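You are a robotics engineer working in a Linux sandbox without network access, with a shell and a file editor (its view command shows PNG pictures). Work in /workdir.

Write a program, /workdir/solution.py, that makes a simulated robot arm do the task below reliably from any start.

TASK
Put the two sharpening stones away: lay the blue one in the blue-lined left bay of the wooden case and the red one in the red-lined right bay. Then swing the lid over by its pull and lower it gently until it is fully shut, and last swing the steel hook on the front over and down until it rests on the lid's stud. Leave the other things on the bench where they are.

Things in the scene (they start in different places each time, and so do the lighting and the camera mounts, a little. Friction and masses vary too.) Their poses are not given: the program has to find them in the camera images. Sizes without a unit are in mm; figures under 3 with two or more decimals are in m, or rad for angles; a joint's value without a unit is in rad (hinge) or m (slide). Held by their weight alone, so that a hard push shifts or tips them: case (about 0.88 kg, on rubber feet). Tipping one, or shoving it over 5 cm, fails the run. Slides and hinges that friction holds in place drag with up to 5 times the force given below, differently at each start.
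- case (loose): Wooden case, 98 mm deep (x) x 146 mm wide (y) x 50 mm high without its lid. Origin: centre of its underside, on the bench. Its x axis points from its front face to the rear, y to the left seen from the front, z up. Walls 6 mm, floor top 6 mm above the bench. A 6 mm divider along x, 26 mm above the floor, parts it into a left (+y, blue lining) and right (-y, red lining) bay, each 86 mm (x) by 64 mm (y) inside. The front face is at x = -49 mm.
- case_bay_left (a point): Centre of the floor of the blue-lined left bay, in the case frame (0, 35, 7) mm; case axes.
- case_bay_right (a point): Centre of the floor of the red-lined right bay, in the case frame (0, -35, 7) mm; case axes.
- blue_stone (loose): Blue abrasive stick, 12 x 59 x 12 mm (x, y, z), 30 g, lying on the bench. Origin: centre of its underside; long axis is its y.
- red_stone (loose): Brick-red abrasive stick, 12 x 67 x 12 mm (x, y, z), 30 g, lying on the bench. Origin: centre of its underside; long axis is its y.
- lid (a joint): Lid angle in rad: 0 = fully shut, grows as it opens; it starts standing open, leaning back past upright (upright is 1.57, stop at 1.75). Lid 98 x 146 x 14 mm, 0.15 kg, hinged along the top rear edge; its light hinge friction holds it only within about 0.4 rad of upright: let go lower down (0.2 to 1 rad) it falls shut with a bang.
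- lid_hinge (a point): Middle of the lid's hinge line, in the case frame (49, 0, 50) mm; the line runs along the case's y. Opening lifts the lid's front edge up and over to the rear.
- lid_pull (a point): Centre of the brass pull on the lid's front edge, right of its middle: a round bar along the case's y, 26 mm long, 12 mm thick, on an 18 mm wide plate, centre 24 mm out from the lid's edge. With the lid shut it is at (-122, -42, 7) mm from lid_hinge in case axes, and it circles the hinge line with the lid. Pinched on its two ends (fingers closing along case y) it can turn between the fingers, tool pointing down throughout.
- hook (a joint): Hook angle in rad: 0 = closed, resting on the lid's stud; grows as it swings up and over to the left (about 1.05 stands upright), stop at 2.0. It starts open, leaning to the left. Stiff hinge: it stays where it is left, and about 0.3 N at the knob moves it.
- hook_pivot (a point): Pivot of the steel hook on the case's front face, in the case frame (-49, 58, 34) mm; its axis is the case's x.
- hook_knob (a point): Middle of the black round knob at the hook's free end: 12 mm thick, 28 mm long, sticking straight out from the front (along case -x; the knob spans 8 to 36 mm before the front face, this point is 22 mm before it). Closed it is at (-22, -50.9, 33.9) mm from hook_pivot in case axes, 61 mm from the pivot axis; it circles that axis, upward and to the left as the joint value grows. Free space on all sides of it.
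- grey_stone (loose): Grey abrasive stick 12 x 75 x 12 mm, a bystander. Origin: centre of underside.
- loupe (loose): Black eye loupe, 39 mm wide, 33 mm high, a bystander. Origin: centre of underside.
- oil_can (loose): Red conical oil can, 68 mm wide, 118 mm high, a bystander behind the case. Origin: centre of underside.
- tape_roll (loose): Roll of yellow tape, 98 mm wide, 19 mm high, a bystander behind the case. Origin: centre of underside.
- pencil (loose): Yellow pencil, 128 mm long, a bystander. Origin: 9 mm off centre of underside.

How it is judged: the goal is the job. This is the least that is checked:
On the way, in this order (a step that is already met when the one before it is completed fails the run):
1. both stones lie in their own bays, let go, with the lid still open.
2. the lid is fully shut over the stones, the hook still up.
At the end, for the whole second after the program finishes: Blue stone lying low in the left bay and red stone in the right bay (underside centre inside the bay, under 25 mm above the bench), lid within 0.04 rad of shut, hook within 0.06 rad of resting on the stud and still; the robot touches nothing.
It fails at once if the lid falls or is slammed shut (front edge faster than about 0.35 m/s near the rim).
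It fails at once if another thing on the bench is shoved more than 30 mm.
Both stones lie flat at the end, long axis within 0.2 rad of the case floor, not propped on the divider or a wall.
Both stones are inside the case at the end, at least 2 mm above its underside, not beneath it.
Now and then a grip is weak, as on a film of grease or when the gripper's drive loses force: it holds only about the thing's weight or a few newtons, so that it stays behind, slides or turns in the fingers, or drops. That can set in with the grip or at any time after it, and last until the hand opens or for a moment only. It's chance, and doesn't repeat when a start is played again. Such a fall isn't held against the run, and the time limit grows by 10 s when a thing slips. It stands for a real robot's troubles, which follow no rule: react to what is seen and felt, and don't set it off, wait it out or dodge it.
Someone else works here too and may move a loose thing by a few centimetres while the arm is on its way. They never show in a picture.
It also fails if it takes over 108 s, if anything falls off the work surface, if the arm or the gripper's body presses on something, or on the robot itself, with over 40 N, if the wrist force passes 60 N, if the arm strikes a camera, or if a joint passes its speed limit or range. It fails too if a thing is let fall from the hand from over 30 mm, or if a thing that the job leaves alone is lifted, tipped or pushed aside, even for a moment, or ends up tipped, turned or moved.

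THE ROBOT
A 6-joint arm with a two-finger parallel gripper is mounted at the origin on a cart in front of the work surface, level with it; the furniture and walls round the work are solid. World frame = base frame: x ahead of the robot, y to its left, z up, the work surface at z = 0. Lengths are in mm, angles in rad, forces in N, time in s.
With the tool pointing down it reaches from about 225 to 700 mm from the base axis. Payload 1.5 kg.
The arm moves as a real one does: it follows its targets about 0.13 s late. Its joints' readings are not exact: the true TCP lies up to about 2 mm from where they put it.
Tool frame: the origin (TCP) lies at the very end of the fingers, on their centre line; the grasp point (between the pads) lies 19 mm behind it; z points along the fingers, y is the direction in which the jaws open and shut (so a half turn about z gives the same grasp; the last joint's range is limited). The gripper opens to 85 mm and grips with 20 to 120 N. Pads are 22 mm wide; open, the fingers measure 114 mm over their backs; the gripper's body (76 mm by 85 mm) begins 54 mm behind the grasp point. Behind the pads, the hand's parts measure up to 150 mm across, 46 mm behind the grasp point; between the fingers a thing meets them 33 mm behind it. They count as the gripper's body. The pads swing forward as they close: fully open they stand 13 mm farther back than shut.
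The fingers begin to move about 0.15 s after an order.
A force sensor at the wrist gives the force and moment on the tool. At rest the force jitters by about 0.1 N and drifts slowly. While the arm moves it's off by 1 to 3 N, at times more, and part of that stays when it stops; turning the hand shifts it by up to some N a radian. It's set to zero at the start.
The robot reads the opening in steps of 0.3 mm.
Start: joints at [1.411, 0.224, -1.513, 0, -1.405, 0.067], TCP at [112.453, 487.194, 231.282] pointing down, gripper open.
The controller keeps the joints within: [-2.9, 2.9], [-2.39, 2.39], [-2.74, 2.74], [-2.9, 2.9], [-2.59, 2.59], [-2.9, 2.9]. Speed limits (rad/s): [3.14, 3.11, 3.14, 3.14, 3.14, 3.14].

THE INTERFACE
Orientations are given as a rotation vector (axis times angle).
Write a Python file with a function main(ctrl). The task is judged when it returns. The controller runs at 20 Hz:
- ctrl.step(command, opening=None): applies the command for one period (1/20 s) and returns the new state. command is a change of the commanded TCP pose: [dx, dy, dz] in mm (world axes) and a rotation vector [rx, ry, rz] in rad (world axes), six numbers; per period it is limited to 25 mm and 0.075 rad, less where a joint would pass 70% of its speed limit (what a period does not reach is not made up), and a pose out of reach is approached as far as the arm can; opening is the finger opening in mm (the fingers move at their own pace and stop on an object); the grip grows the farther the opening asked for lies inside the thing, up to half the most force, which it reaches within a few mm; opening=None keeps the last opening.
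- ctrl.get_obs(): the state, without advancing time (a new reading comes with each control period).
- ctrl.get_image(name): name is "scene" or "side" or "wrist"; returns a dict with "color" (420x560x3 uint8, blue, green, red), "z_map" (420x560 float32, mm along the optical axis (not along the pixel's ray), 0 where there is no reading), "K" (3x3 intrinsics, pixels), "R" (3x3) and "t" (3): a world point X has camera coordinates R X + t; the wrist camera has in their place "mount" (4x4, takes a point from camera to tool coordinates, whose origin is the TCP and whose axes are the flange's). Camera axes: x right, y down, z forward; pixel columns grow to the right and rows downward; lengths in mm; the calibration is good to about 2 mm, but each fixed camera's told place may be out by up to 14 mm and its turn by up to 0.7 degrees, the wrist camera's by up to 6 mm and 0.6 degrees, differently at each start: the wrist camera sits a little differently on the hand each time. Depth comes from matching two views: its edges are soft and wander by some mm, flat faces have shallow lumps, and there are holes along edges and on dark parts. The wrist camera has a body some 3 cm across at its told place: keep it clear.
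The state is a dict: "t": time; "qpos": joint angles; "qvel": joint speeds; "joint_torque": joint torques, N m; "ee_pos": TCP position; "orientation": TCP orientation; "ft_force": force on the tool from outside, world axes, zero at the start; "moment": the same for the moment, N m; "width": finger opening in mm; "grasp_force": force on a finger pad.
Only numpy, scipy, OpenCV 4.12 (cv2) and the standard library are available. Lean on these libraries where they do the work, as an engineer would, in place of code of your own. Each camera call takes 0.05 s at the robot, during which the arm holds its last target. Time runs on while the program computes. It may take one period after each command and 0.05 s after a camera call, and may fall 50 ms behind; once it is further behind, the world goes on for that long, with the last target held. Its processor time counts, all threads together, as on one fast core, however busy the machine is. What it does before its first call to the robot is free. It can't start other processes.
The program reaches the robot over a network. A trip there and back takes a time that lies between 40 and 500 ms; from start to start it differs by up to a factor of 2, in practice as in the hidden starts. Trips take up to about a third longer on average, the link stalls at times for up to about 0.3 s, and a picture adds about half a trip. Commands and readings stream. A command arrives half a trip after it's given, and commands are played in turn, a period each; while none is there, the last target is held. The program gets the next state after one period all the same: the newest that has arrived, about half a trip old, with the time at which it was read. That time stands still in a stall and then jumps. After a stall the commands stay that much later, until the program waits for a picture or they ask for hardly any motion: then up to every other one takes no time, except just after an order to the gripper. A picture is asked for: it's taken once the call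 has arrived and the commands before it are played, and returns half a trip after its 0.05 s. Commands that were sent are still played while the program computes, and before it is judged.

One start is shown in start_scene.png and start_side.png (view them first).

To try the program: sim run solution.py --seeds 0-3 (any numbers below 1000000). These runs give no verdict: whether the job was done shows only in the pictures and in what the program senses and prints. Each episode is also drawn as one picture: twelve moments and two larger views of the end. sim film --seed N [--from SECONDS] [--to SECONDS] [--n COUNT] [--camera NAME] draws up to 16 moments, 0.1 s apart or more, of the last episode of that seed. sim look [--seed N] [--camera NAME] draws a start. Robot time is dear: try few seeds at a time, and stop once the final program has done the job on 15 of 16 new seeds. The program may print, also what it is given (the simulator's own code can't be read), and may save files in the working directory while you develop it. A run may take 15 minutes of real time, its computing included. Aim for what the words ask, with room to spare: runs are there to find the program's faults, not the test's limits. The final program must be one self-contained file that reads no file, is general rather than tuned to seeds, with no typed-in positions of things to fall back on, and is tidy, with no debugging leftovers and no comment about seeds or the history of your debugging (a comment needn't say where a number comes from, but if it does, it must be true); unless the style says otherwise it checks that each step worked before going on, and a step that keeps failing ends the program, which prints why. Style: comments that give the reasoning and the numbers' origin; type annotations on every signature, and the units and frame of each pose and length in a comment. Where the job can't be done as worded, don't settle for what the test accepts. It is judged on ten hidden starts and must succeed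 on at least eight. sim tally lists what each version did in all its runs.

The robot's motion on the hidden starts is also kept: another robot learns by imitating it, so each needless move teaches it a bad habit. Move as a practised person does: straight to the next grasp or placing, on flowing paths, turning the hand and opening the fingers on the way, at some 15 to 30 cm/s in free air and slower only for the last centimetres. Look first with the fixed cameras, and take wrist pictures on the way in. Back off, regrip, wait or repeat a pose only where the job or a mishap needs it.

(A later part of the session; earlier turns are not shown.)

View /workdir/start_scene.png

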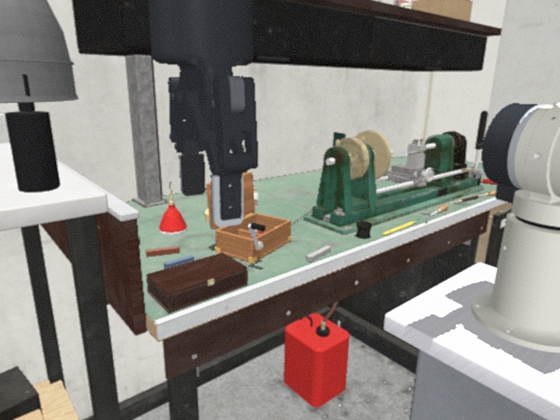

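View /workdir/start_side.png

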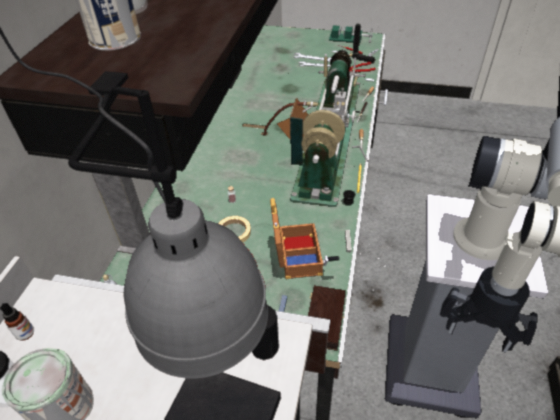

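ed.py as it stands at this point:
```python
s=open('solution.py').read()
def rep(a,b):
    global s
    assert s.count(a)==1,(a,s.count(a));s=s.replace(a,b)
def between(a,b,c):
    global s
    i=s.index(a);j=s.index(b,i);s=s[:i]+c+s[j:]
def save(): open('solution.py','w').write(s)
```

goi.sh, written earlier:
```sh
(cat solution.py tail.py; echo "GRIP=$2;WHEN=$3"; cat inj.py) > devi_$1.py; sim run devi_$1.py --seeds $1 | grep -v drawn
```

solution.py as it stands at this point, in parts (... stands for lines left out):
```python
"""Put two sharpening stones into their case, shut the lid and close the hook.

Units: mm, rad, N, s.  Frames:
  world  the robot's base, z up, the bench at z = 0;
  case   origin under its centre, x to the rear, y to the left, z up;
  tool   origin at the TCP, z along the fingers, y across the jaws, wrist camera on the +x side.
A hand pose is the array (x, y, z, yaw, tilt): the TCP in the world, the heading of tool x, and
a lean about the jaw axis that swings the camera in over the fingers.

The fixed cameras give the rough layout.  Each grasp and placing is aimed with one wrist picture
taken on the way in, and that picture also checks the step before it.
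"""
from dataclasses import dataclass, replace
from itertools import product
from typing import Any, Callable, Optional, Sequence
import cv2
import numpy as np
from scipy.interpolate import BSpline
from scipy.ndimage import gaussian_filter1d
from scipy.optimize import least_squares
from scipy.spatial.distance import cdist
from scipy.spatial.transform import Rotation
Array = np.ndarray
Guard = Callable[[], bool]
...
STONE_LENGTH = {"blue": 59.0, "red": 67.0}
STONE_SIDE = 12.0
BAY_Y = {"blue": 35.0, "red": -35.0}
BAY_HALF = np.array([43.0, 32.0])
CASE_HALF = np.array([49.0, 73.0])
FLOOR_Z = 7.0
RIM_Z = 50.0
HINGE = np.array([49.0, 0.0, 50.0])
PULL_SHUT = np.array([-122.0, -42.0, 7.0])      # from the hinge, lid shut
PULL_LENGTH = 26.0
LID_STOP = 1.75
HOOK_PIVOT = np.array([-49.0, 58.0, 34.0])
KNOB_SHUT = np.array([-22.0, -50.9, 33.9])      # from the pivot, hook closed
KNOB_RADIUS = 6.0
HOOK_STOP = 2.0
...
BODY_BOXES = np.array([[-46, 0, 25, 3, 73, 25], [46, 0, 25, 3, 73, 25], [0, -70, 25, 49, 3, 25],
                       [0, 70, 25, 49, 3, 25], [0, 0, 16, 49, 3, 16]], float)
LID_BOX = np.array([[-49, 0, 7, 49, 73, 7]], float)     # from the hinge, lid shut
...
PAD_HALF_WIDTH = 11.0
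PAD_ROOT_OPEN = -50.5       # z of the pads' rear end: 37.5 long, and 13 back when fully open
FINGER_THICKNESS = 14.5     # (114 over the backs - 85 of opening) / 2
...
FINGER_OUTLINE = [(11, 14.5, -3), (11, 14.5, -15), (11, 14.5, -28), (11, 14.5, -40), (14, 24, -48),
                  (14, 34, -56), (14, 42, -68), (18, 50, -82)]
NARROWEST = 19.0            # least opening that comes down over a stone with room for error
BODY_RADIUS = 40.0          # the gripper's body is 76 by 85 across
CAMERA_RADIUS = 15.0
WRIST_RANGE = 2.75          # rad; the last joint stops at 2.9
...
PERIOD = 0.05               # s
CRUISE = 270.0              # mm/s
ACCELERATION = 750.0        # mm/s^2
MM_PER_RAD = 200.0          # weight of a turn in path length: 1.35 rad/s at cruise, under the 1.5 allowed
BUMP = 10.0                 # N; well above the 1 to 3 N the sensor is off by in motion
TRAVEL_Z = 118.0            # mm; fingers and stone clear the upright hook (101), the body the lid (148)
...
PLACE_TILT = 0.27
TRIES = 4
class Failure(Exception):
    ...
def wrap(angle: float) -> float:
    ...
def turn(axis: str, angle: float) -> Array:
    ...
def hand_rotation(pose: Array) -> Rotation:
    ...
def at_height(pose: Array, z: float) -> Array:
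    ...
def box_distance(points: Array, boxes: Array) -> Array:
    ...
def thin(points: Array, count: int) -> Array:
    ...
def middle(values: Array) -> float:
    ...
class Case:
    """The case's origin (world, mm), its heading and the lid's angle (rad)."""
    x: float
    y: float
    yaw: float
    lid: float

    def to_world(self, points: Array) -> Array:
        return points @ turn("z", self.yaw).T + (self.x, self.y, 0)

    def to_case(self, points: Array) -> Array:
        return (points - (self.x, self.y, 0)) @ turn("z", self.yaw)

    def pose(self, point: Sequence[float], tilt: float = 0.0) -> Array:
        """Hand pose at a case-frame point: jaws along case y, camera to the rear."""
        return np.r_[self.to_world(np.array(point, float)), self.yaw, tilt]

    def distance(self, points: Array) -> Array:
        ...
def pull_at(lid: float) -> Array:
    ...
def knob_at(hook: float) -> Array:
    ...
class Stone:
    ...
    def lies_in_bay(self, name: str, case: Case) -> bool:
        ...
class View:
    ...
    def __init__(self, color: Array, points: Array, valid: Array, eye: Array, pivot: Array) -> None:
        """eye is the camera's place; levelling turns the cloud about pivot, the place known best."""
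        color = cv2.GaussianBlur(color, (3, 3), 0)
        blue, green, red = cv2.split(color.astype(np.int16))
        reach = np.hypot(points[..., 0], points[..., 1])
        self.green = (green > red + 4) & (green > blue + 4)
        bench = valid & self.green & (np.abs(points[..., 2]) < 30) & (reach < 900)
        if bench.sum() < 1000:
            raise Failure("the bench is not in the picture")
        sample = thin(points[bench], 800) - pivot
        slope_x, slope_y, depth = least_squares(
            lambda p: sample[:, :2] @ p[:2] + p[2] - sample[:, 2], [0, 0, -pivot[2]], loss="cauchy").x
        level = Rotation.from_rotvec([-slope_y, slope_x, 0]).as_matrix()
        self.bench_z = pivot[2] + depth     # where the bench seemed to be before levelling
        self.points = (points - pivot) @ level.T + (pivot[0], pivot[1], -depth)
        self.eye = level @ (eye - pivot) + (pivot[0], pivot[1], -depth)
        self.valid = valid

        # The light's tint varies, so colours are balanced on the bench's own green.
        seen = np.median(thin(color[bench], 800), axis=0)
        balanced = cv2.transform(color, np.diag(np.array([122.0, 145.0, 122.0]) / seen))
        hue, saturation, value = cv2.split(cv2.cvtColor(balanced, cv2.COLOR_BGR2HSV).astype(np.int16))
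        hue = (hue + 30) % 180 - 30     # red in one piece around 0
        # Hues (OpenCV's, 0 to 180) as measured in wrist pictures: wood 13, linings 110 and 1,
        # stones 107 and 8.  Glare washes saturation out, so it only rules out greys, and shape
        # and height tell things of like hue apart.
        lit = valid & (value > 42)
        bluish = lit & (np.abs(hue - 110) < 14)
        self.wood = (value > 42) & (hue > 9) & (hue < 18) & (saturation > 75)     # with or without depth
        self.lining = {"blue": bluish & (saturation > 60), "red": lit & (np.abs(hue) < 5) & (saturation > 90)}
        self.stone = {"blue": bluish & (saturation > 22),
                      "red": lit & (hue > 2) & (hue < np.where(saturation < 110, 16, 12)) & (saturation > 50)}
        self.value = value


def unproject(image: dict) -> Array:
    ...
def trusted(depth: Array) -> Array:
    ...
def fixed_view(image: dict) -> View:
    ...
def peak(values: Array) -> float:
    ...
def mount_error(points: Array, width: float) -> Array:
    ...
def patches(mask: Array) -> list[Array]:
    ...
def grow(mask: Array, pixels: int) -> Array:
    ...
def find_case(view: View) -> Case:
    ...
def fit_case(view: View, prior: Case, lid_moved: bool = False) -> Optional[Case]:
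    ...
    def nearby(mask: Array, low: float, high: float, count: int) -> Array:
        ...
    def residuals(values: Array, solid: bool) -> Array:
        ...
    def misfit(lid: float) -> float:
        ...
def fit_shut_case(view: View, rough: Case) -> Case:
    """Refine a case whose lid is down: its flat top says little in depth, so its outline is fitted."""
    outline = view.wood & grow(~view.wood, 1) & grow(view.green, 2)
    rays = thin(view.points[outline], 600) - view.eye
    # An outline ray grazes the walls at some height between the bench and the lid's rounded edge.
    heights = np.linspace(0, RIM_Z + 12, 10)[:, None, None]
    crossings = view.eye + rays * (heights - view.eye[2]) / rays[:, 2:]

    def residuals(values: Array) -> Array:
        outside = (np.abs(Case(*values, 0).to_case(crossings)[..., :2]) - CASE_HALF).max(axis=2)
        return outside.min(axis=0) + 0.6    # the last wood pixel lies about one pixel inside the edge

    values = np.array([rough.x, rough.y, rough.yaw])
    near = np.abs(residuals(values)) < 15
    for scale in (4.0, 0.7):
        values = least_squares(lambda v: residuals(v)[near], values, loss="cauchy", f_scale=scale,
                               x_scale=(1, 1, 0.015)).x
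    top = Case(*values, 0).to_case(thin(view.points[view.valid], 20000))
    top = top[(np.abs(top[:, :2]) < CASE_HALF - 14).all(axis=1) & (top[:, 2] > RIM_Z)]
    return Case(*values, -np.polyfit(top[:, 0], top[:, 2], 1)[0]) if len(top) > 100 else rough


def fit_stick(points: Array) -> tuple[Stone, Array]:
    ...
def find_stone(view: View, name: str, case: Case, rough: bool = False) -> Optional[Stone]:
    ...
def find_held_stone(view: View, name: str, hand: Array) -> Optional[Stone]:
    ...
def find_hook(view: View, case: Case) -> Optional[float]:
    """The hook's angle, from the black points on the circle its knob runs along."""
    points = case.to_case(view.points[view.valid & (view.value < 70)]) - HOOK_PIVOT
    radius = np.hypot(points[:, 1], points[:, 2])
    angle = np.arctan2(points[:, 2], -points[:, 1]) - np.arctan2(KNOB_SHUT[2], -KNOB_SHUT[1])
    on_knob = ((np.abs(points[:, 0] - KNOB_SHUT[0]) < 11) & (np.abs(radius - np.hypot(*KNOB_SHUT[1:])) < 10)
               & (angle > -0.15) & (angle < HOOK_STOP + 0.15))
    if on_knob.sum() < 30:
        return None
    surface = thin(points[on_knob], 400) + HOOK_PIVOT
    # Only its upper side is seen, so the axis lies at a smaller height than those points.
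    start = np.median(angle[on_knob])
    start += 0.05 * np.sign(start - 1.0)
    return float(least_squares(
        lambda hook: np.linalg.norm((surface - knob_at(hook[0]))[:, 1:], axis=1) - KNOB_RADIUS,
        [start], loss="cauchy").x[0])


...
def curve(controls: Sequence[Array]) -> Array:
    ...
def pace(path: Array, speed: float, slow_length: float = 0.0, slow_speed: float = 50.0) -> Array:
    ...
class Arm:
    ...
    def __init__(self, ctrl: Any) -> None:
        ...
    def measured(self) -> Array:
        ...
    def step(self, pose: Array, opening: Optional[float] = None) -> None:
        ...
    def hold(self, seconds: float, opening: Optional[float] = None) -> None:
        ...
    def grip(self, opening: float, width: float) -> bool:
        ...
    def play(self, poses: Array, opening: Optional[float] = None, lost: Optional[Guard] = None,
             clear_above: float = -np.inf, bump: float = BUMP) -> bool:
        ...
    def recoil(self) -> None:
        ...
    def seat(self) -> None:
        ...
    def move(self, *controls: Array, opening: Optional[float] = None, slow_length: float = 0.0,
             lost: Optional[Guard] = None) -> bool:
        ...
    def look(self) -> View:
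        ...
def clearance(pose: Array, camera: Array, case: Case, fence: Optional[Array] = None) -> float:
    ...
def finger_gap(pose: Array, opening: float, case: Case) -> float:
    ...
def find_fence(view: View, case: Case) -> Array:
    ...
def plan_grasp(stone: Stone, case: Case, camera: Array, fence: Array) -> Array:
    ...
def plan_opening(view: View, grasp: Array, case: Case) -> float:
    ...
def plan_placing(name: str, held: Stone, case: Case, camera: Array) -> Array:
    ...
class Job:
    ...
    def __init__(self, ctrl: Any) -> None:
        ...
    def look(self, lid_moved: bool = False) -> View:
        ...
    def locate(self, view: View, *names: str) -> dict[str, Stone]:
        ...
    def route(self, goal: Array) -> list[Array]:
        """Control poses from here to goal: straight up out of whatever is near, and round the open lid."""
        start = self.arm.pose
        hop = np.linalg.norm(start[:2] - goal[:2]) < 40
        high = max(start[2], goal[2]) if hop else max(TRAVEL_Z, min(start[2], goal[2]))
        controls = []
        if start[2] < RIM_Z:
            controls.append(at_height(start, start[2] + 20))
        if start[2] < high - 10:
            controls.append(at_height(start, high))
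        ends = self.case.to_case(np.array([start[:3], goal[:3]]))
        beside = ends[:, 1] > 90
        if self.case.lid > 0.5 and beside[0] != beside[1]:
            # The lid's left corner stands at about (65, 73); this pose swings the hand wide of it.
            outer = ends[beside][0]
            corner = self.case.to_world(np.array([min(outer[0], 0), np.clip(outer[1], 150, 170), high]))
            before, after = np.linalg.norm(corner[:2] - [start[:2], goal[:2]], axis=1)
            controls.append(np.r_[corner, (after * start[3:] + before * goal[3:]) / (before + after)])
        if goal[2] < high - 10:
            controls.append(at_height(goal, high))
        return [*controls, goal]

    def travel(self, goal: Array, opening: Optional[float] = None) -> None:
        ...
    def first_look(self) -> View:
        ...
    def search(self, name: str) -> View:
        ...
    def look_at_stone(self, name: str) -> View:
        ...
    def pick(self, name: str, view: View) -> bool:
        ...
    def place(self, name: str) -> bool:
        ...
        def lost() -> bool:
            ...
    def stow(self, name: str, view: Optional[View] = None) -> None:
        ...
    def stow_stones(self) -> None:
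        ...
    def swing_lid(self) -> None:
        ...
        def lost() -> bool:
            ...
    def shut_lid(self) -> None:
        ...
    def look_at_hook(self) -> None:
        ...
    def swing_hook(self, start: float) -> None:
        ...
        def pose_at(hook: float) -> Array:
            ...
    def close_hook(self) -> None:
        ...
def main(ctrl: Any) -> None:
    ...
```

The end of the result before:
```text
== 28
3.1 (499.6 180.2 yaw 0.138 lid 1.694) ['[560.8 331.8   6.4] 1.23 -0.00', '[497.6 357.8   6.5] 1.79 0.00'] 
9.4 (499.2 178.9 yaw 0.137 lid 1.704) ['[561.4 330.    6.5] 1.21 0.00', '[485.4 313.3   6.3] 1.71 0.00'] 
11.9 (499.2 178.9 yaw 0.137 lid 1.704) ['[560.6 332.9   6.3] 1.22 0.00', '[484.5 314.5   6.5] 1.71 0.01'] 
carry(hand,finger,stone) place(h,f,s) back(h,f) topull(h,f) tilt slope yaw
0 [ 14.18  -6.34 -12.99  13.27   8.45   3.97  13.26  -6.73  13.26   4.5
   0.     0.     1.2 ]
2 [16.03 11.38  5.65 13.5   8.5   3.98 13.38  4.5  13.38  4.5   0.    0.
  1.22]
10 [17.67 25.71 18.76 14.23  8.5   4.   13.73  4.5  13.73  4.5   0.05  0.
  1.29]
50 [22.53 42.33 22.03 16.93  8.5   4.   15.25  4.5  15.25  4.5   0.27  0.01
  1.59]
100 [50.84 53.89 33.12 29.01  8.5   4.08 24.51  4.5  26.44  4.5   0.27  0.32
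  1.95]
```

```bash
cd /workdir; python3 - <<'E'
from ed import *
between("            # The lid's left corner stands","        if goal[2] < high - 10",'''            # The lid's left corner stands at about (65, 73).  The hand swings wide of it, stepping
            # out to the left first if the stone lies behind it, and turns evenly along the way.
            x, y, _ = ends[beside][0]
            corners = [(x - 20, 155, high)] if x > 60 and y < 140 else []
            corners.append((min(x, 0), np.clip(y, 145, 170), high))
            points = self.case.to_world(np.array(corners if beside[0] else corners[::-1]))
            legs = np.linalg.norm(np.diff(np.vstack([start[:2], points[:, :2], goal[:2]]), axis=0), axis=1)
            for point, share in zip(points, np.cumsum(legs) / legs.sum()):
                controls.append(np.r_[point, start[3:] + share * (goal[3:] - start[3:])])
''')
save()
E
sed -i 's/range(150)/range(400)/' sweep.py; OMP_NUM_THREADS=1 python3 sweep.py; sed -n '/^# ------.* motion/,$p' solution.py
```

```text
carry(hand,finger,stone) place(h,f,s) back(h,f) topull(h,f) tilt slope yaw
0 [-14.41  -6.34 -12.99  13.27   8.45   3.97 -14.48  -6.73  13.26   4.5
   0.     0.     1.2 ]
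2 [10.78 17.19 15.36 13.51  8.5   3.98 10.14  4.5  13.38  4.5   0.    0.
  1.21]
10 [17.17 31.32 19.32 13.99  8.5   4.   13.6   4.5  13.72  4.5   0.09  0.
  1.26]
50 [22.84 43.68 22.74 17.15  8.5   4.   15.2   4.5  15.23  4.5   0.27  0.01
  1.59]
100 [50.84 53.9  35.31 29.59  8.5   4.09 24.56  4.5  26.44  4.5   0.27  0.32
  1.95]
# ---------------------------------------------------------------------------- motion

def curve(controls: Sequence[Array]) -> Array:
    """A smooth path of hand poses that touches the middle of each inner leg of a control polygon."""
    degree = min(2, len(controls) - 1)
    knots = np.r_[[0] * degree, np.linspace(0, 1, len(controls) - degree + 1), [1] * degree]
    return BSpline(knots, np.array(controls), degree)(np.linspace(0, 1, 200))


def pace(path: Array, speed: float, slow_length: float = 0.0, slow_speed: float = 50.0) -> Array:
    """One pose a period along a path, from rest to rest, its last slow_length (mm) at slow_speed."""
    scaled = path * (1, 1, 1, MM_PER_RAD, MM_PER_RAD)
    steps = np.maximum(np.linalg.norm(np.diff(scaled, axis=0), axis=1), 1e-6)
    length = np.r_[0, np.cumsum(steps)]
    heading = np.diff(scaled, axis=0) / steps[:, None]
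    bend = np.linalg.norm(np.diff(heading, axis=0), axis=1) / steps[1:]
    limit = np.r_[0, np.minimum(speed, np.sqrt(1.5 * ACCELERATION / (bend + 1e-6))), 0]
    limit = np.where(length > length[-1] - slow_length, np.minimum(limit, slow_speed), limit)
    # No point may be faster than can be reached from, or braked to, the limit at any other.
    velocity = np.sqrt((limit ** 2 + 2 * ACCELERATION * np.abs(length[:, None] - length)).min(axis=1))
    times = np.r_[0, np.cumsum(2 * steps / (velocity[:-1] + velocity[1:]))]
    ticks = np.arange(0, times[-1] + 2 * PERIOD, PERIOD)
    poses = np.column_stack([np.interp(ticks, times, column) for column in path.T])
    poses = gaussian_filter1d(poses, 0.8, axis=0, mode="nearest")   # softens the steps in acceleration
    poses[-1] = path[-1]
    return poses


class Arm:
    """The robot: keeps the commanded hand pose, plays paths and takes wrist pictures."""

    def __init__(self, ctrl: Any) -> None:
        self.ctrl = ctrl
        self.state = ctrl.get_obs()
        self.bench_z = 0.0      # the bench's height by the joint readings; hand poses have it removed
        self.pose = self.measured()
        self.rotation = hand_rotation(self.pose)
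        self.free_force = self.state["ft_force"]    # N, world axes; the reading when last still in free air
        self.camera = np.zeros(3)                   # tool frame; told with the first wrist picture
        self.shift: Optional[Array] = None          # the wrist mount's error, tool frame

    def measured(self) -> Array:
        """The hand pose by the joint readings."""
        matrix = Rotation.from_rotvec(self.state["orientation"]).as_matrix()
        joints = self.state["qpos"]
        near = joints[0] - joints[5]    # the yaw of an upright hand, free of wrapping
        yaw = near + wrap(np.arctan2(matrix[0, 1], -matrix[1, 1]) - near)
        return np.r_[self.state["ee_pos"] - (0, 0, self.bench_z), yaw, np.arcsin(matrix[2, 0])]

    def step(self, pose: Array, opening: Optional[float] = None) -> None:
        """Command a pose for one period."""
        rotation = hand_rotation(pose)
        command = np.r_[pose[:3] - self.pose[:3], (rotation * self.rotation.inv()).as_rotvec()]
        self.state = self.ctrl.step(command, opening)
        self.pose, self.rotation = pose, rotation

    def hold(self, seconds: float, opening: Optional[float] = None) -> None:
        for _ in range(round(seconds / PERIOD)):
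            self.step(self.pose, opening)

    def grip(self, opening: float, width: float) -> bool:
        """Close to opening; True once the pads press on something of the given width."""
        for _ in range(30):
            self.step(self.pose, opening)
            if self.state["grasp_force"] > 5 or self.state["width"] < max(opening + 0.2, width - 5):
                break
        return self.state["grasp_force"] > 5 and abs(self.state["width"] - width) < 6

    def play(self, poses: Array, opening: Optional[float] = None, lost: Optional[Guard] = None,
             clear_above: float = -np.inf, bump: float = BUMP) -> bool:
        """Play paced poses, ordering the opening once the TCP is higher than clear_above (world z).

        False if the hand bumped into something, or braked because lost() held.
        """
        for index, pose in enumerate(poses):
            self.step(pose, opening if pose[2] > clear_above else None)
            # Readings come late: until they show the hand under way, they tell of the step before.
            under_way = np.linalg.norm(self.measured()[:3] - poses[0, :3]) > 6 and index > 4
            if under_way and np.linalg.norm(self.state["ft_force"] - self.free_force) > bump:
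                self.recoil()
                return False
            if lost is not None and lost():
                for ahead in np.cumsum(np.linspace(1, 0, 7)[1:-1]):
                    self.step(np.array([np.interp(index + ahead, range(len(poses)), c) for c in poses.T]))
                return False
        return True

    def recoil(self) -> None:
        """Take the target back to where the hand was when the bump was felt."""
        felt = self.measured()
        count = int(np.linalg.norm(felt[:3] - self.pose[:3]) // 12) + 1
        for pose in np.linspace(self.pose, felt, count + 1)[1:]:
            self.step(pose)
        self.hold(0.4)

    def seat(self) -> None:
        """Creep down until what is held is felt to rest, or the grip goes, or the pads' length is used up.

        Readings come some 0.4 s late and the arm gives about 1 mm to 8 N, so 4 mm/s ends at about 15 N.
        """
        unseated = min(self.state["ft_force"][2], self.free_force[2] + 3)
        for z in self.pose[2] - np.arange(1, 110) * 4 * PERIOD:
            self.step(at_height(self.pose, z))
            if self.state["ft_force"][2] > unseated + 2.5 or self.state["grasp_force"] < 3:
                break

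    def move(self, *controls: Array, opening: Optional[float] = None, slow_length: float = 0.0,
             lost: Optional[Guard] = None) -> bool:
        """Move in one flowing curve, steered by control poses, to the last of them."""
        return self.play(pace(curve([self.pose, *controls]), CRUISE, slow_length), opening, lost)

    def look(self) -> View:
        """A wrist picture, without the hand's own parts."""
        self.hold(0.15)     # the arm runs 0.13 s behind its targets
        image = self.ctrl.get_image("wrist")
        self.state = self.ctrl.get_obs()
        self.free_force = self.state["ft_force"]
        mount, valid = image["mount"], trusted(image["z_map"])
        points = unproject(image) @ mount[:3, :3].T + mount[:3, 3]
        if self.shift is None:
            self.shift = mount_error(points[valid], self.state["width"])
            self.camera = mount[:3, 3]
        points -= self.shift
        own = (points[..., 2] < 2) & (np.abs(points[..., 0]) < 22) & (np.abs(points[..., 1]) < 80)
        own &= (np.abs(points[..., 1]) > self.state["width"] / 2 - 1) | (points[..., 2] < -45)
        rotation = Rotation.from_rotvec(self.state["orientation"])
        tcp = self.state["ee_pos"]
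        # The mount's error is taken out at the pads, so that is where levelling must not move the cloud.
        pads = tcp + rotation.apply([0, 0, -30])
        eye = tcp + rotation.apply(self.camera - self.shift)
        view = View(image["color"], points @ rotation.as_matrix().T + tcp, valid & ~own, eye, pads)
        self.pose = at_height(self.pose, self.pose[2] + self.bench_z - view.bench_z)
        self.bench_z = view.bench_z
        if np.linalg.norm(self.measured()[:3] - self.pose[:3]) > 4:     # the controller had to cut some motion
            self.pose, self.rotation = self.measured(), rotation
        return view


# ---------------------------------------------------------------------------- planning

def clearance(pose: Array, camera: Array, case: Case, fence: Optional[Array] = None) -> float:
    """Least gap (mm) from camera and gripper body to the case, and to a fence of world xy points."""
    # The body begins 73 mm behind the TCP; spheres along the tool's axis stand in for it.
    parts = np.vstack([camera, np.outer([-105, -130, -155, -180], (0, 0, 1))])
    radii = np.r_[CAMERA_RADIUS, [BODY_RADIUS] * 4]
    centres = hand_rotation(pose).apply(parts) + pose[:3]
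    pull = np.r_[pull_at(case.lid), 6, PULL_LENGTH / 2, 6][None]
    gaps = np.minimum(case.distance(centres), box_distance(case.to_case(centres), pull))
    if fence is not None and len(fence):
        gaps = np.minimum(gaps, cdist(centres[:, :2], fence).min(axis=1))
    return float((gaps - radii).min())


def finger_gap(pose: Array, opening: float, case: Case) -> float:
    """Least gap (mm) from the case to the outside of the fingers and their knuckles."""
    corners = np.array([(side_x * x, side_y * (opening / 2 + y), z) for x, y, z in FINGER_OUTLINE
                        for side_x, side_y in product((-1, 0, 1), (-1, 1))])
    return float(case.distance(hand_rotation(pose).apply(corners) + pose[:3]).min())


def find_fence(view: View, case: Case) -> Array:
    """World xy of tall furniture, and of what the picture's top edge cuts off and so may be tall."""
    height = view.points[..., 2]
    tall = height > 130
    tall[:2] = height[:2] > 15
    # Stray readings are lone pixels; a real surface survives an erosion.
    tall = cv2.erode((tall & view.valid).astype(np.uint8), np.ones((1, 7), np.uint8)) > 0
    points = thin(view.points[tall], 500)
    return points[case.distance(points) > 45, :2]


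def plan_grasp(stone: Stone, case: Case, camera: Array, fence: Array) -> Array:
    """Hand pose for a stone.  The tilt is the placing's if there is room, so the stone lands level."""
    heading = np.arctan2(stone.axis[1], stone.axis[0])
    bearing = np.arctan2(stone.centre[1], stone.centre[0])
    options = []
    for half_turns, tilt, along in product((0, 1), np.linspace(0, PLACE_TILT, 7), (0.0, -6.0, 6.0, -14.0, 14.0)):
        wrist = wrap(heading + half_turns * np.pi - bearing)
        if abs(wrist) > WRIST_RANGE:
            continue
        point = stone.centre + along * stone.axis
        # The pads' lower corner stays 2.5 mm above what the stone lies on.
        z = point[2] - STONE_SIDE / 2 + 2.5 + PAD_HALF_WIDTH * np.sin(tilt)
        pose = np.r_[point[:2], z, bearing + wrist, tilt]
        # A level landing and a central grip are wanted.  The camera is kept to the case's left or
        # rear, so that the hand leans away from the furniture there.
        cost = 25 * (PLACE_TILT - tilt) + 0.6 * abs(along) + 20 * abs(pose[3] - case.yaw - np.pi / 4)
        options.append((cost, pose))
    best, best_cost = None, np.inf
    for cost, pose in sorted(options, key=lambda option: option[0]):
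        if cost >= best_cost:
            break
        # Each mm short of 18 mm of room for the hand, or of 5 mm for the fingers, adds to the cost.
        hand, fingers = clearance(pose, camera, case, fence), finger_gap(pose, NARROWEST, case)
        cost += max(18 - hand, 0) + 4 * max(5 - fingers, 0)
        if hand > 2 and fingers > 0.5 and cost < best_cost:
            best, best_cost = pose, cost
    if best is None:
        raise Failure("there is no room for the hand at the stone")
    return best


def plan_opening(view: View, grasp: Array, case: Case) -> float:
    """The widest opening up to 46 mm at which the fingers come down clear of the stone's neighbours."""
    points = view.points[view.valid & (view.points[..., 2] > grasp[2] + 2) & (view.points[..., 2] < grasp[2] + 55)]
    local = (points - grasp[:3]) @ turn("z", grasp[3])
    beside = np.sort(np.abs(local[(np.abs(local[:, 0]) < 18) & (np.abs(local[:, 1]) > 12), 1]))
    room = beside[20] if len(beside) > 20 else np.inf   # the nearest few may be strays
    opening = NARROWEST
    while opening < 46 and opening / 2 + FINGER_THICKNESS + 5 < room and finger_gap(grasp, opening + 3, case) > 3:
        opening += 3
    return opening


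def plan_placing(name: str, held: Stone, case: Case, camera: Array) -> Array:
    """Hand pose that brings the held stone (tool frame) to 2.2 mm over its bay's floor, the error to allow for."""
    half = STONE_LENGTH[name] / 2
    y = BAY_Y[name] - 3 * np.sign(BAY_Y[name])  # towards the low divider: the knuckles pass over it, not the wall
    options = []
    for tilt, x in product(np.linspace(0.15, 0.36, 15), (0.0, -2.0, -4.0)):
        rotation = hand_rotation(np.array([0, 0, 0, 0, tilt]))
        centre, axis = rotation.apply([held.centre, held.axis])
        # A sloping stone settles about its lower end, so that end goes where it is to lie.
        low = -np.sign(axis[2])
        end = np.array([x + low * half, y, FLOOR_Z + 2.2 + STONE_SIDE / 2 * axis[0]])
        point = end - low * half * axis - centre
        point[2] = max(point[2], FLOOR_Z + 2.5 + PAD_HALF_WIDTH * np.sin(tilt))
        pose = case.pose(point, tilt)
        options.append((min(clearance(pose, camera, case), 14) - 50 * abs(axis[2]) - 0.4 * abs(x), pose))
    return max(options, key=lambda option: option[0])[1]


# ---------------------------------------------------------------------------- the job

class Job:
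    """The task's steps, and what is known of the scene."""

    def __init__(self, ctrl: Any) -> None:
        self.arm = Arm(ctrl)
        self.case = find_case(fixed_view(ctrl.get_image("side")))   # this camera looks down into the bays
        scene = fixed_view(ctrl.get_image("scene"))                 # and this one past the lamp at the stones
        found = {name: find_stone(scene, name, self.case, rough=True) for name in STONE_LENGTH}
        self.stones = {name: stone for name, stone in found.items() if stone is not None}   # as last seen
        if not self.stones:
            raise Failure("neither stone is in the scene camera's picture")
        self.fence = np.empty((0, 2))       # world xy of the tall furniture seen so far
        self.hook: Optional[float] = None   # rad, as last seen

    def look(self, lid_moved: bool = False) -> View:
        """Take a wrist picture and bring the case up to date."""
        view = self.arm.look()
        self.case = fit_case(view, self.case, lid_moved) or find_case(view)
        return view

    def locate(self, view: View, *names: str) -> dict[str, Stone]:
        """Those of the named stones that are in a picture; their places are remembered too."""
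        found = {name: find_stone(view, name, self.case) for name in names}
        found = {name: stone for name, stone in found.items() if stone is not None}
        self.stones.update(found)
        return found

    def route(self, goal: Array) -> list[Array]:
        """Control poses from here to goal: straight up out of whatever is near, and round the open lid."""
        start = self.arm.pose
        hop = np.linalg.norm(start[:2] - goal[:2]) < 40
        high = max(start[2], goal[2]) if hop else max(TRAVEL_Z, min(start[2], goal[2]))
        controls = []
        if start[2] < RIM_Z:
            controls.append(at_height(start, start[2] + 20))
        if start[2] < high - 10:
            controls.append(at_height(start, high))
        ends = self.case.to_case(np.array([start[:3], goal[:3]]))
        beside = ends[:, 1] > 90
        if self.case.lid > 0.5 and beside[0] != beside[1]:
            # The lid's left corner stands at about (65, 73).  The hand swings wide of it, stepping
            # out to the left first if the stone lies behind it, and turns evenly along the way.
            x, y, _ = ends[beside][0]
            corners = [(x - 20, 155, high)] if x > 60 and y < 140 else []
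            corners.append((min(x, 0), np.clip(y, 145, 170), high))
            points = self.case.to_world(np.array(corners if beside[0] else corners[::-1]))
            legs = np.linalg.norm(np.diff(np.vstack([start[:2], points[:, :2], goal[:2]]), axis=0), axis=1)
            for point, share in zip(points, np.cumsum(legs) / legs.sum()):
                controls.append(np.r_[point, start[3:] + share * (goal[3:] - start[3:])])
        if goal[2] < high - 10:
            controls.append(at_height(goal, high))
        return [*controls, goal]

    def travel(self, goal: Array, opening: Optional[float] = None) -> None:
        """Move through free air, setting the fingers on the way once they are out of the case."""
        poses = pace(curve([self.arm.pose, *self.route(goal)]), CRUISE)
        if not self.arm.play(poses, opening, clear_above=RIM_Z + 10):
            raise Failure("the hand met something where the way should be free")

    def first_look(self) -> View:
        """Look from above the nearer stone, high enough to take in the case's side and the furniture."""
        stone = min(self.stones.values(), key=lambda s: np.linalg.norm(s.centre))
        to_case = np.array([self.case.x, self.case.y]) - stone.centre[:2]
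        spot = stone.centre[:2] + 25 * to_case / np.linalg.norm(to_case)
        start_yaw = self.arm.pose[3]
        swing = wrap(2 * (np.arctan2(stone.axis[1], stone.axis[0]) - start_yaw)) / 2
        pose = np.r_[spot, 110, start_yaw + np.clip(swing, -0.4, 0.4), 0]
        if finger_gap(pose, 85, self.case) < 35:    # too near the lid for what the fixed cameras can tell
            pose[2] = 150                           # the open fingers end 13 mm higher: 15 mm over the lid
        if not self.arm.move(pose):
            raise Failure("the hand met something on its way to the stones")
        view = self.arm.look()
        self.case = fit_case(view, self.case) or self.case      # it may be hidden behind the fingers
        return view

    def search(self, name: str) -> View:
        """Find a stone that is not where it was, from high over the case's left side."""
        print(f"looking for the {name} stone")
        for y in (110, 0):
            self.travel(self.case.pose((-10, y, 210)), opening=85)
            view = self.look()
            if self.locate(view, name):
                return view
        raise Failure(f"the {name} stone is nowhere to be seen")

    def look_at_stone(self, name: str) -> View:
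        """Look from just above the grasp that the stone's last known place calls for."""
        grasp = plan_grasp(self.stones[name], self.case, self.arm.camera, self.fence)
        self.travel(at_height(grasp, grasp[2] + 75), opening=46)
        return self.arm.look()      # too little of the case is in view to fit it

    def pick(self, name: str, view: View) -> bool:
        """Grasp a stone seen in the picture just taken."""
        arm = self.arm
        self.fence = thin(np.vstack([self.fence, find_fence(view, self.case)]), 1000)
        grasp = plan_grasp(self.stones[name], self.case, arm.camera, self.fence)
        above = at_height(grasp, max(grasp[2] + 45, arm.pose[2] - 45))
        return (arm.move(above, at_height(grasp, grasp[2] + 25), grasp,
                         opening=plan_opening(view, grasp, self.case), slow_length=14)
                and arm.grip(0, STONE_SIDE))

    def place(self, name: str) -> bool:
        """Carry the held stone to its bay and lay it down; False if it was lost on the way."""
        arm = self.arm

        def lost() -> bool:
            return arm.state["width"] < STONE_SIDE / 2

        for _ in range(TRIES):
            if not arm.move(*self.route(self.case.pose((-20, BAY_Y[name], 100), PLACE_TILT)), lost=lost):
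                if lost():
                    return False
                raise Failure(f"the hand met something while carrying the {name} stone")
            view = self.look()
            held = find_held_stone(view, name, arm.measured())
            if held is None:
                arm.hold(0.6)       # if it has only just fallen, the fingers will close now
            if lost():
                return False
            if held is None:
                raise Failure(f"the fingers hold something, but the {name} stone is not seen in them")
            goal = plan_placing(name, held, self.case, arm.camera)
            arm.move(at_height(goal, goal[2] + 70), at_height(goal, goal[2] + 40), goal, slow_length=12, lost=lost)
            if lost():
                return False
            if arm.pose[2] < goal[2] + 12:      # arrived, or met the floor a little early
                arm.hold(0.25, opening=20)      # 49 mm over the fingers' backs, in a bay of 64
                self.stones[name] = Stone(self.case.to_world(np.array([0, BAY_Y[name], FLOOR_Z + STONE_SIDE / 2])),
                                          turn("z", self.case.yaw)[:, 0])
                return True
            print(f"the {name} stone met something above its bay")
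        raise Failure(f"the {name} stone will not go into its bay")

    def stow(self, name: str, view: Optional[View] = None) -> None:
        """Bring one stone to its bay.  view is a picture just taken from above it, if there is one."""
        for _ in range(TRIES):
            if view is None and name in self.stones:
                view = self.look_at_stone(name)
            if view is None or not self.locate(view, name):
                self.search(name)
                if self.stones[name].lies_in_bay(name, self.case):
                    return
                view = self.look_at_stone(name)
                self.locate(view, name)
            if self.stones[name].lies_in_bay(name, self.case):
                return
            spot = self.stones[name].centre
            if not self.pick(name, view):
                print(f"missed the {name} stone")
                self.arm.hold(0.3, opening=24)
            elif self.place(name):
                return
            else:
                print(f"the {name} stone slipped from the fingers")
                if np.linalg.norm(self.arm.pose[:2] - spot[:2]) > 70:
                    del self.stones[name]       # it fell somewhere along the way
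            view = None
        raise Failure(f"the {name} stone could not be put away in {TRIES} tries")

    def stow_stones(self) -> None:
        """Put both stones away.  Ends over the case, having seen them lie flat in their bays."""
        view: Optional[View] = self.first_look()
        self.stones = self.locate(view, *STONE_LENGTH)
        left = sorted(STONE_LENGTH, key=lambda name: np.linalg.norm(
            self.stones[name].centre - self.arm.pose[:3]) if name in self.stones else np.inf)
        for _ in range(TRIES):
            for name in left:
                self.stow(name, view)
                view = None
            # From here, on the way to the pull, the camera sees both bays and the lid.
            self.travel(self.case.pose((0, PULL_SHUT[1], 180)), opening=48)
            check = self.look()
            self.stones = self.locate(check, *STONE_LENGTH)
            left = [name for name in STONE_LENGTH
                    if name not in self.stones or not self.stones[name].lies_in_bay(name, self.case)]
            if not left:
                return
            print("not lying in its bay:", *left)
        raise Failure("the stones do not stay in their bays")

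    def swing_lid(self) -> None:
        """Pinch the pull by its ends, lead it round the hinge until the lid is down, and let go."""
        arm, case = self.arm, self.case

        def lost() -> bool:
            return arm.state["grasp_force"] < 0.3 and arm.state["width"] < pinch + 0.4

        sink = np.array([0, 0, 11.0])   # TCP below the pull's centre: well on the pads, 13 mm off the lid
        grasp = case.pose(pull_at(case.lid) - sink)
        # About 16 N of grip (18 N a mm, as measured): a harder one drags the case as the pull turns in it.
        pinch = PULL_LENGTH - 0.9
        if arm.move(at_height(grasp, arm.pose[2]), grasp, opening=48, slow_length=8) and arm.grip(pinch, PULL_LENGTH):
            # The lagging arm cuts the arc short by about 1 mm, so the arc is bowed out by that much.
            # The turning pull creeps up the pads by 2 mm or more, so the arc runs on by that much.
            bow = 1 + np.sin(np.linspace(0, np.pi, 200)) / -PULL_SHUT[0]
            arc = np.array([case.pose(HINGE + (pull_at(lid) - HINGE) * (k, 1, k) - sink)
                            for lid, k in zip(np.linspace(case.lid, -0.016, 200), bow)])
            if arm.play(pace(arc, 140, 12, 35), lost=lost, bump=np.inf):
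                arm.seat()
            else:
                print("the pull slipped from the fingers")
        arm.hold(0.2, opening=42)

    def shut_lid(self) -> None:
        """Shut the lid.  Ends above the hook's knob, having seen the lid shut."""
        for _ in range(TRIES):
            self.swing_lid()
            if self.arm.pose[2] > RIM_Z + 15:   # stopped early, so the lid may still be standing
                self.travel(at_height(self.arm.pose, 190))
                self.look(lid_moved=True)
                if self.case.lid > 0.2:
                    continue
            self.case = replace(self.case, lid=0.0)
            self.look_at_hook()
            if self.case.lid < 0.03:
                return
            print(f"the lid is still open by {self.case.lid:.2f} rad")
        raise Failure("the lid does not shut")

    def look_at_hook(self) -> None:
        """Look on the way from the pull to the knob, from where the lid's whole width is in view."""
        self.travel(self.case.pose((-66, 35, TRAVEL_Z)))
        view = self.look(lid_moved=True)
        self.hook = find_hook(view, self.case)

    def swing_hook(self, start: float) -> None:
        """Take the knob loosely between the pads and push it over its arc onto the stud.

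        A loose hold leaves the knob free to ride up and down the pads, so that a small error in
        the arc does not lift or shove the case.
        """
        arm, case = self.arm, self.case
        cage = 2 * KNOB_RADIUS + 3

        def pose_at(hook: float) -> Array:
            # The pads pass 4 mm outside the knob's middle to clear the stud, and the left one does
            # the pushing.  They rise faster than the knob does, so that friction helps it up.
            sink = np.interp(hook, (0, 1.15, 1.9, HOOK_STOP), (10, 6, 21, 19))
            return case.pose(knob_at(hook) - (4, cage / 2 - KNOB_RADIUS, sink))

        first = pose_at(start)
        if arm.move(at_height(first, TRAVEL_Z), at_height(first, first[2] + 25), first, opening=30, slow_length=8):
            arm.hold(0.15, opening=cage)
            arc = np.array([pose_at(hook) for hook in np.linspace(start, -0.03, 200)])
            arm.play(pace(arc, 130, 8, 20))
            arm.hold(0.1)
        arm.hold(0.2, opening=24)

    def close_hook(self) -> None:
        """Close the hook.  Ends above it, having seen it closed."""
        for _ in range(TRIES):
            if self.hook is None:
                raise Failure("the hook's knob is not in the picture")
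            self.swing_hook(self.hook)
            self.travel(at_height(self.arm.pose, TRAVEL_Z))
            view = self.look()
            self.hook = find_hook(view, self.case)
            if self.hook is not None and self.hook < 0.04:
                return
            print("the hook is not down yet")
        raise Failure("the hook does not close")


def main(ctrl: Any) -> None:
    """Do the job, or print why it had to end."""
    try:
        job = Job(ctrl)
        job.stow_stones()
        job.shut_lid()
        job.close_hook()
        print("done: stones in their bays, lid shut, hook closed")
    except Failure as reason:
        print("stopped:", reason)
```

```bash
cd /workdir; python3 - <<'E'
from ed import *
rep("        beside = ends[:, 1] > 90\n","        beside = (ends[:, 1] > 90) | (ends[:, 0] > 60)      # left of the case, or behind its lid\n")
rep("corners = [(x - 20, 155, high)] if x > 60 and y < 140 else []","corners = [(x - 10, 145, high)] if x > 60 and y < 130 else []")
rep("for y in (110, 0):","for y in (140, 0):      # case frame")
rep("self.arm.hold(0.3, opening=24)",'self.arm.hold(0.3, opening=max(self.arm.state["width"], NARROWEST))')
rep('''    near = np.abs(residuals(values)) < 15
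''','''    near = np.abs(residuals(values)) < 15
    if near.sum() < 30:
        return rough
''')
rep('''    def search(self, name: str) -> View:
        """Find a stone that is not where it was, from high over the case's left side."""''','''    def search(self, name: str) -> None:
        """Find a stone that is not where it was, from high beside the case and then from over it."""''')
rep('''            view = self.look()
            if self.locate(view, name):
                return view
''','''            if self.locate(self.look(), name):
                return
''')
rep('''            # The lagging arm cuts the arc short by about 1 mm, so the arc is bowed out by that much.
            # The turning pull creeps up the pads by 2 mm or more, so the arc runs on by that much.
''','''            # The lagging arm cuts inside the arc, so that is bowed out by 1 mm.  Arm and pads give
            # way by 2 mm or more (as measured), so it runs on by 0.016 rad; the rest is done by feel.
''')
rep('''Shut the lid.  Ends above the hook's knob, having seen the lid shut.''','''Shut the lid.  Ends above the case's front edge, having seen the lid shut and the hook's angle.''')
rep('''        def lost() -> bool:
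            return arm.state["grasp_force"] < 0.3 and arm.state["width"] < pinch + 0.4

        sink = np.array([0, 0, 11.0])   # TCP below the pull's centre: well on the pads, 13 mm off the lid
        grasp = case.pose(pull_at(case.lid) - sink)
        # About 16 N of grip (18 N a mm, as measured): a harder one drags the case as the pull turns in it.
        pinch = PULL_LENGTH - 0.9
''','''        # About 16 N of grip (18 N a mm, as measured): a harder one drags the case as the pull turns in it.
        pinch = PULL_LENGTH - 0.9
        sink = np.array([0, 0, 11.0])   # mm; TCP below the pull's centre: well on the pads, 13 off the lid
        grasp = case.pose(pull_at(case.lid) - sink)

        def lost() -> bool:
            return arm.state["grasp_force"] < 0.3 and arm.state["width"] < pinch + 0.4

''')
rep('''        arm, case = self.arm, self.case

        # About 16''','''        arm, case = self.arm, self.case
        # About 16''')
rep('''    def hold(self, seconds: float, opening: Optional[float] = None) -> None:
''','''    def hold(self, seconds: float, opening: Optional[float] = None) -> None:
        """Stay put; opening is in mm."""
''')
rep('''    def to_world(self, points: Array) -> Array:
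''','''    def to_world(self, points: Array) -> Array:
        """Case-frame points (mm) in the world frame."""
''')
rep('''    def to_case(self, points: Array) -> Array:
''','''    def to_case(self, points: Array) -> Array:
        """World points (mm) in the case frame."""
''')
rep('''Close to opening; True once the pads press on something of the given width.''','''Close to opening (mm); True once the pads press on something of the given width (mm).''')
rep('''One pose a period along a path, from rest to rest, its last slow_length (mm) at slow_speed.''','''One hand pose a period along a path, from rest to rest at speed (mm/s), the last slow_length (mm) slower.''')
rep('''        # The light's tint varies, so colours are balanced on the bench's own green.''','''        # The light's tint varies, so colours are balanced to make the bench the green it is in plain light.''')
rep('''        """eye is the camera's place; levelling turns the cloud about pivot, the place known best."""''','''        """All in world mm.  eye is the camera's place; levelling turns about pivot, the place known best."""''')
rep('''        own = (points[..., 2] < 2)''','''        # Fingers and palm (tool frame); the gap between the pads stays in, for a held stone.
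        own = (points[..., 2] < 2)''')
rep('''            if not arm.move(*self.route(self.case.pose((-20, BAY_Y[name], 100), PLACE_TILT)), lost=lost):''','''            # From just before the bay (case frame) the camera looks down past the stone into the case.
            if not arm.move(*self.route(self.case.pose((-20, BAY_Y[name], 100), PLACE_TILT)), lost=lost):''')
rep('''            # From here, on the way to the pull, the camera''','''            # From here (case frame), on the way to the pull, the camera''')
rep('''self.travel(self.case.pose((-66, 35, TRAVEL_Z)))''','''self.travel(self.case.pose((-66, 35, TRAVEL_Z)))    # case frame''')
rep('''            arc = np.array([pose_at(hook) for hook in np.linspace(start, -0.03, 200)])''','''            # Running on by 0.03 rad, 1 mm sideways, takes up what error is left.
            arc = np.array([pose_at(hook) for hook in np.linspace(start, -0.03, 200)])''')
rep('''            if self.case.lid < 0.03:
''','''            if self.case.lid < 0.02:    # rad; half of what counts as shut
''')
rep('''    """Least gap (mm) from camera and gripper body to the case, and to a fence of world xy points."""''','''    """Least gap (mm) from the camera (tool frame) and gripper body to the case and a fence (world xy)."""''')
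rep('''        self.shift: Optional[Array] = None          # the wrist mount's error, tool frame''','''        self.shift: Optional[Array] = None          # the wrist mount's error, tool frame, mm''')
rep('''A hand pose is the array''','''Points and lengths are in the world frame unless a comment or a to_case / case.pose call says otherwise.
A hand pose is the array''')
rep('''    # Only its upper side is seen, so the axis lies at a smaller height than those points.
''','''    # Only its upper side is seen, so the fit starts a little downhill of those points.
''')
save()
E
OMP_NUM_THREADS=1 python3 sweep.py; sh goi.sh 16 1 38;  sh goi.sh 17 1 43; awk 'length>120' solution.py
```

```text
carry(hand,finger,stone) place(h,f,s) back(h,f) topull(h,f) tilt slope yaw
0 [-14.41   7.74   9.05  13.27   8.45   3.97 -14.48   4.5   13.26   4.5
   0.     0.     1.2 ]
2 [13.86 19.02 16.37 13.51  8.5   3.98 13.28  4.5  13.38  4.5   0.    0.
  1.21]
10 [17.34 30.24 19.35 13.99  8.5   4.   13.68  4.5  13.72  4.5   0.09  0.
  1.26]
50 [22.84 43.57 22.74 17.15  8.5   4.   15.2   4.5  15.23  4.5   0.27  0.01
  1.59]
100 [50.84 53.9  35.31 29.59  8.5   4.09 24.56  4.5  26.44  4.5   0.27  0.32
  1.95]
seed 16: ran (31.67 s, 1.55 s of it while the program computed)
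  peaks (forces smoothed over 0.04 s; joint_speed as a share of its limit): {'wrist_N': 14.11, 'joint_speed': 0.45}; upsets: ['blue_stone was moved 20 mm at 2.1 s']
  printed:
    inject at 7.0
    the red stone slipped from the fingers
    looking for the red stone
    done: stones in their bays, lid shut, hook closed
    data/r031_2211.pkl
1 run
seed 17: ran (33.23 s, 1.45 s of it while the program computed)
  peaks (forces smoothed over 0.04 s; joint_speed as a share of its limit): {'wrist_N': 14.79, 'joint_speed': 0.45}
  printed:
    inject at 8.0
    the blue stone slipped from the fingers
    looking for the blue stone
    done: stones in their bays, lid shut, hook closed
    data/r032_2235.pkl
1 run
```

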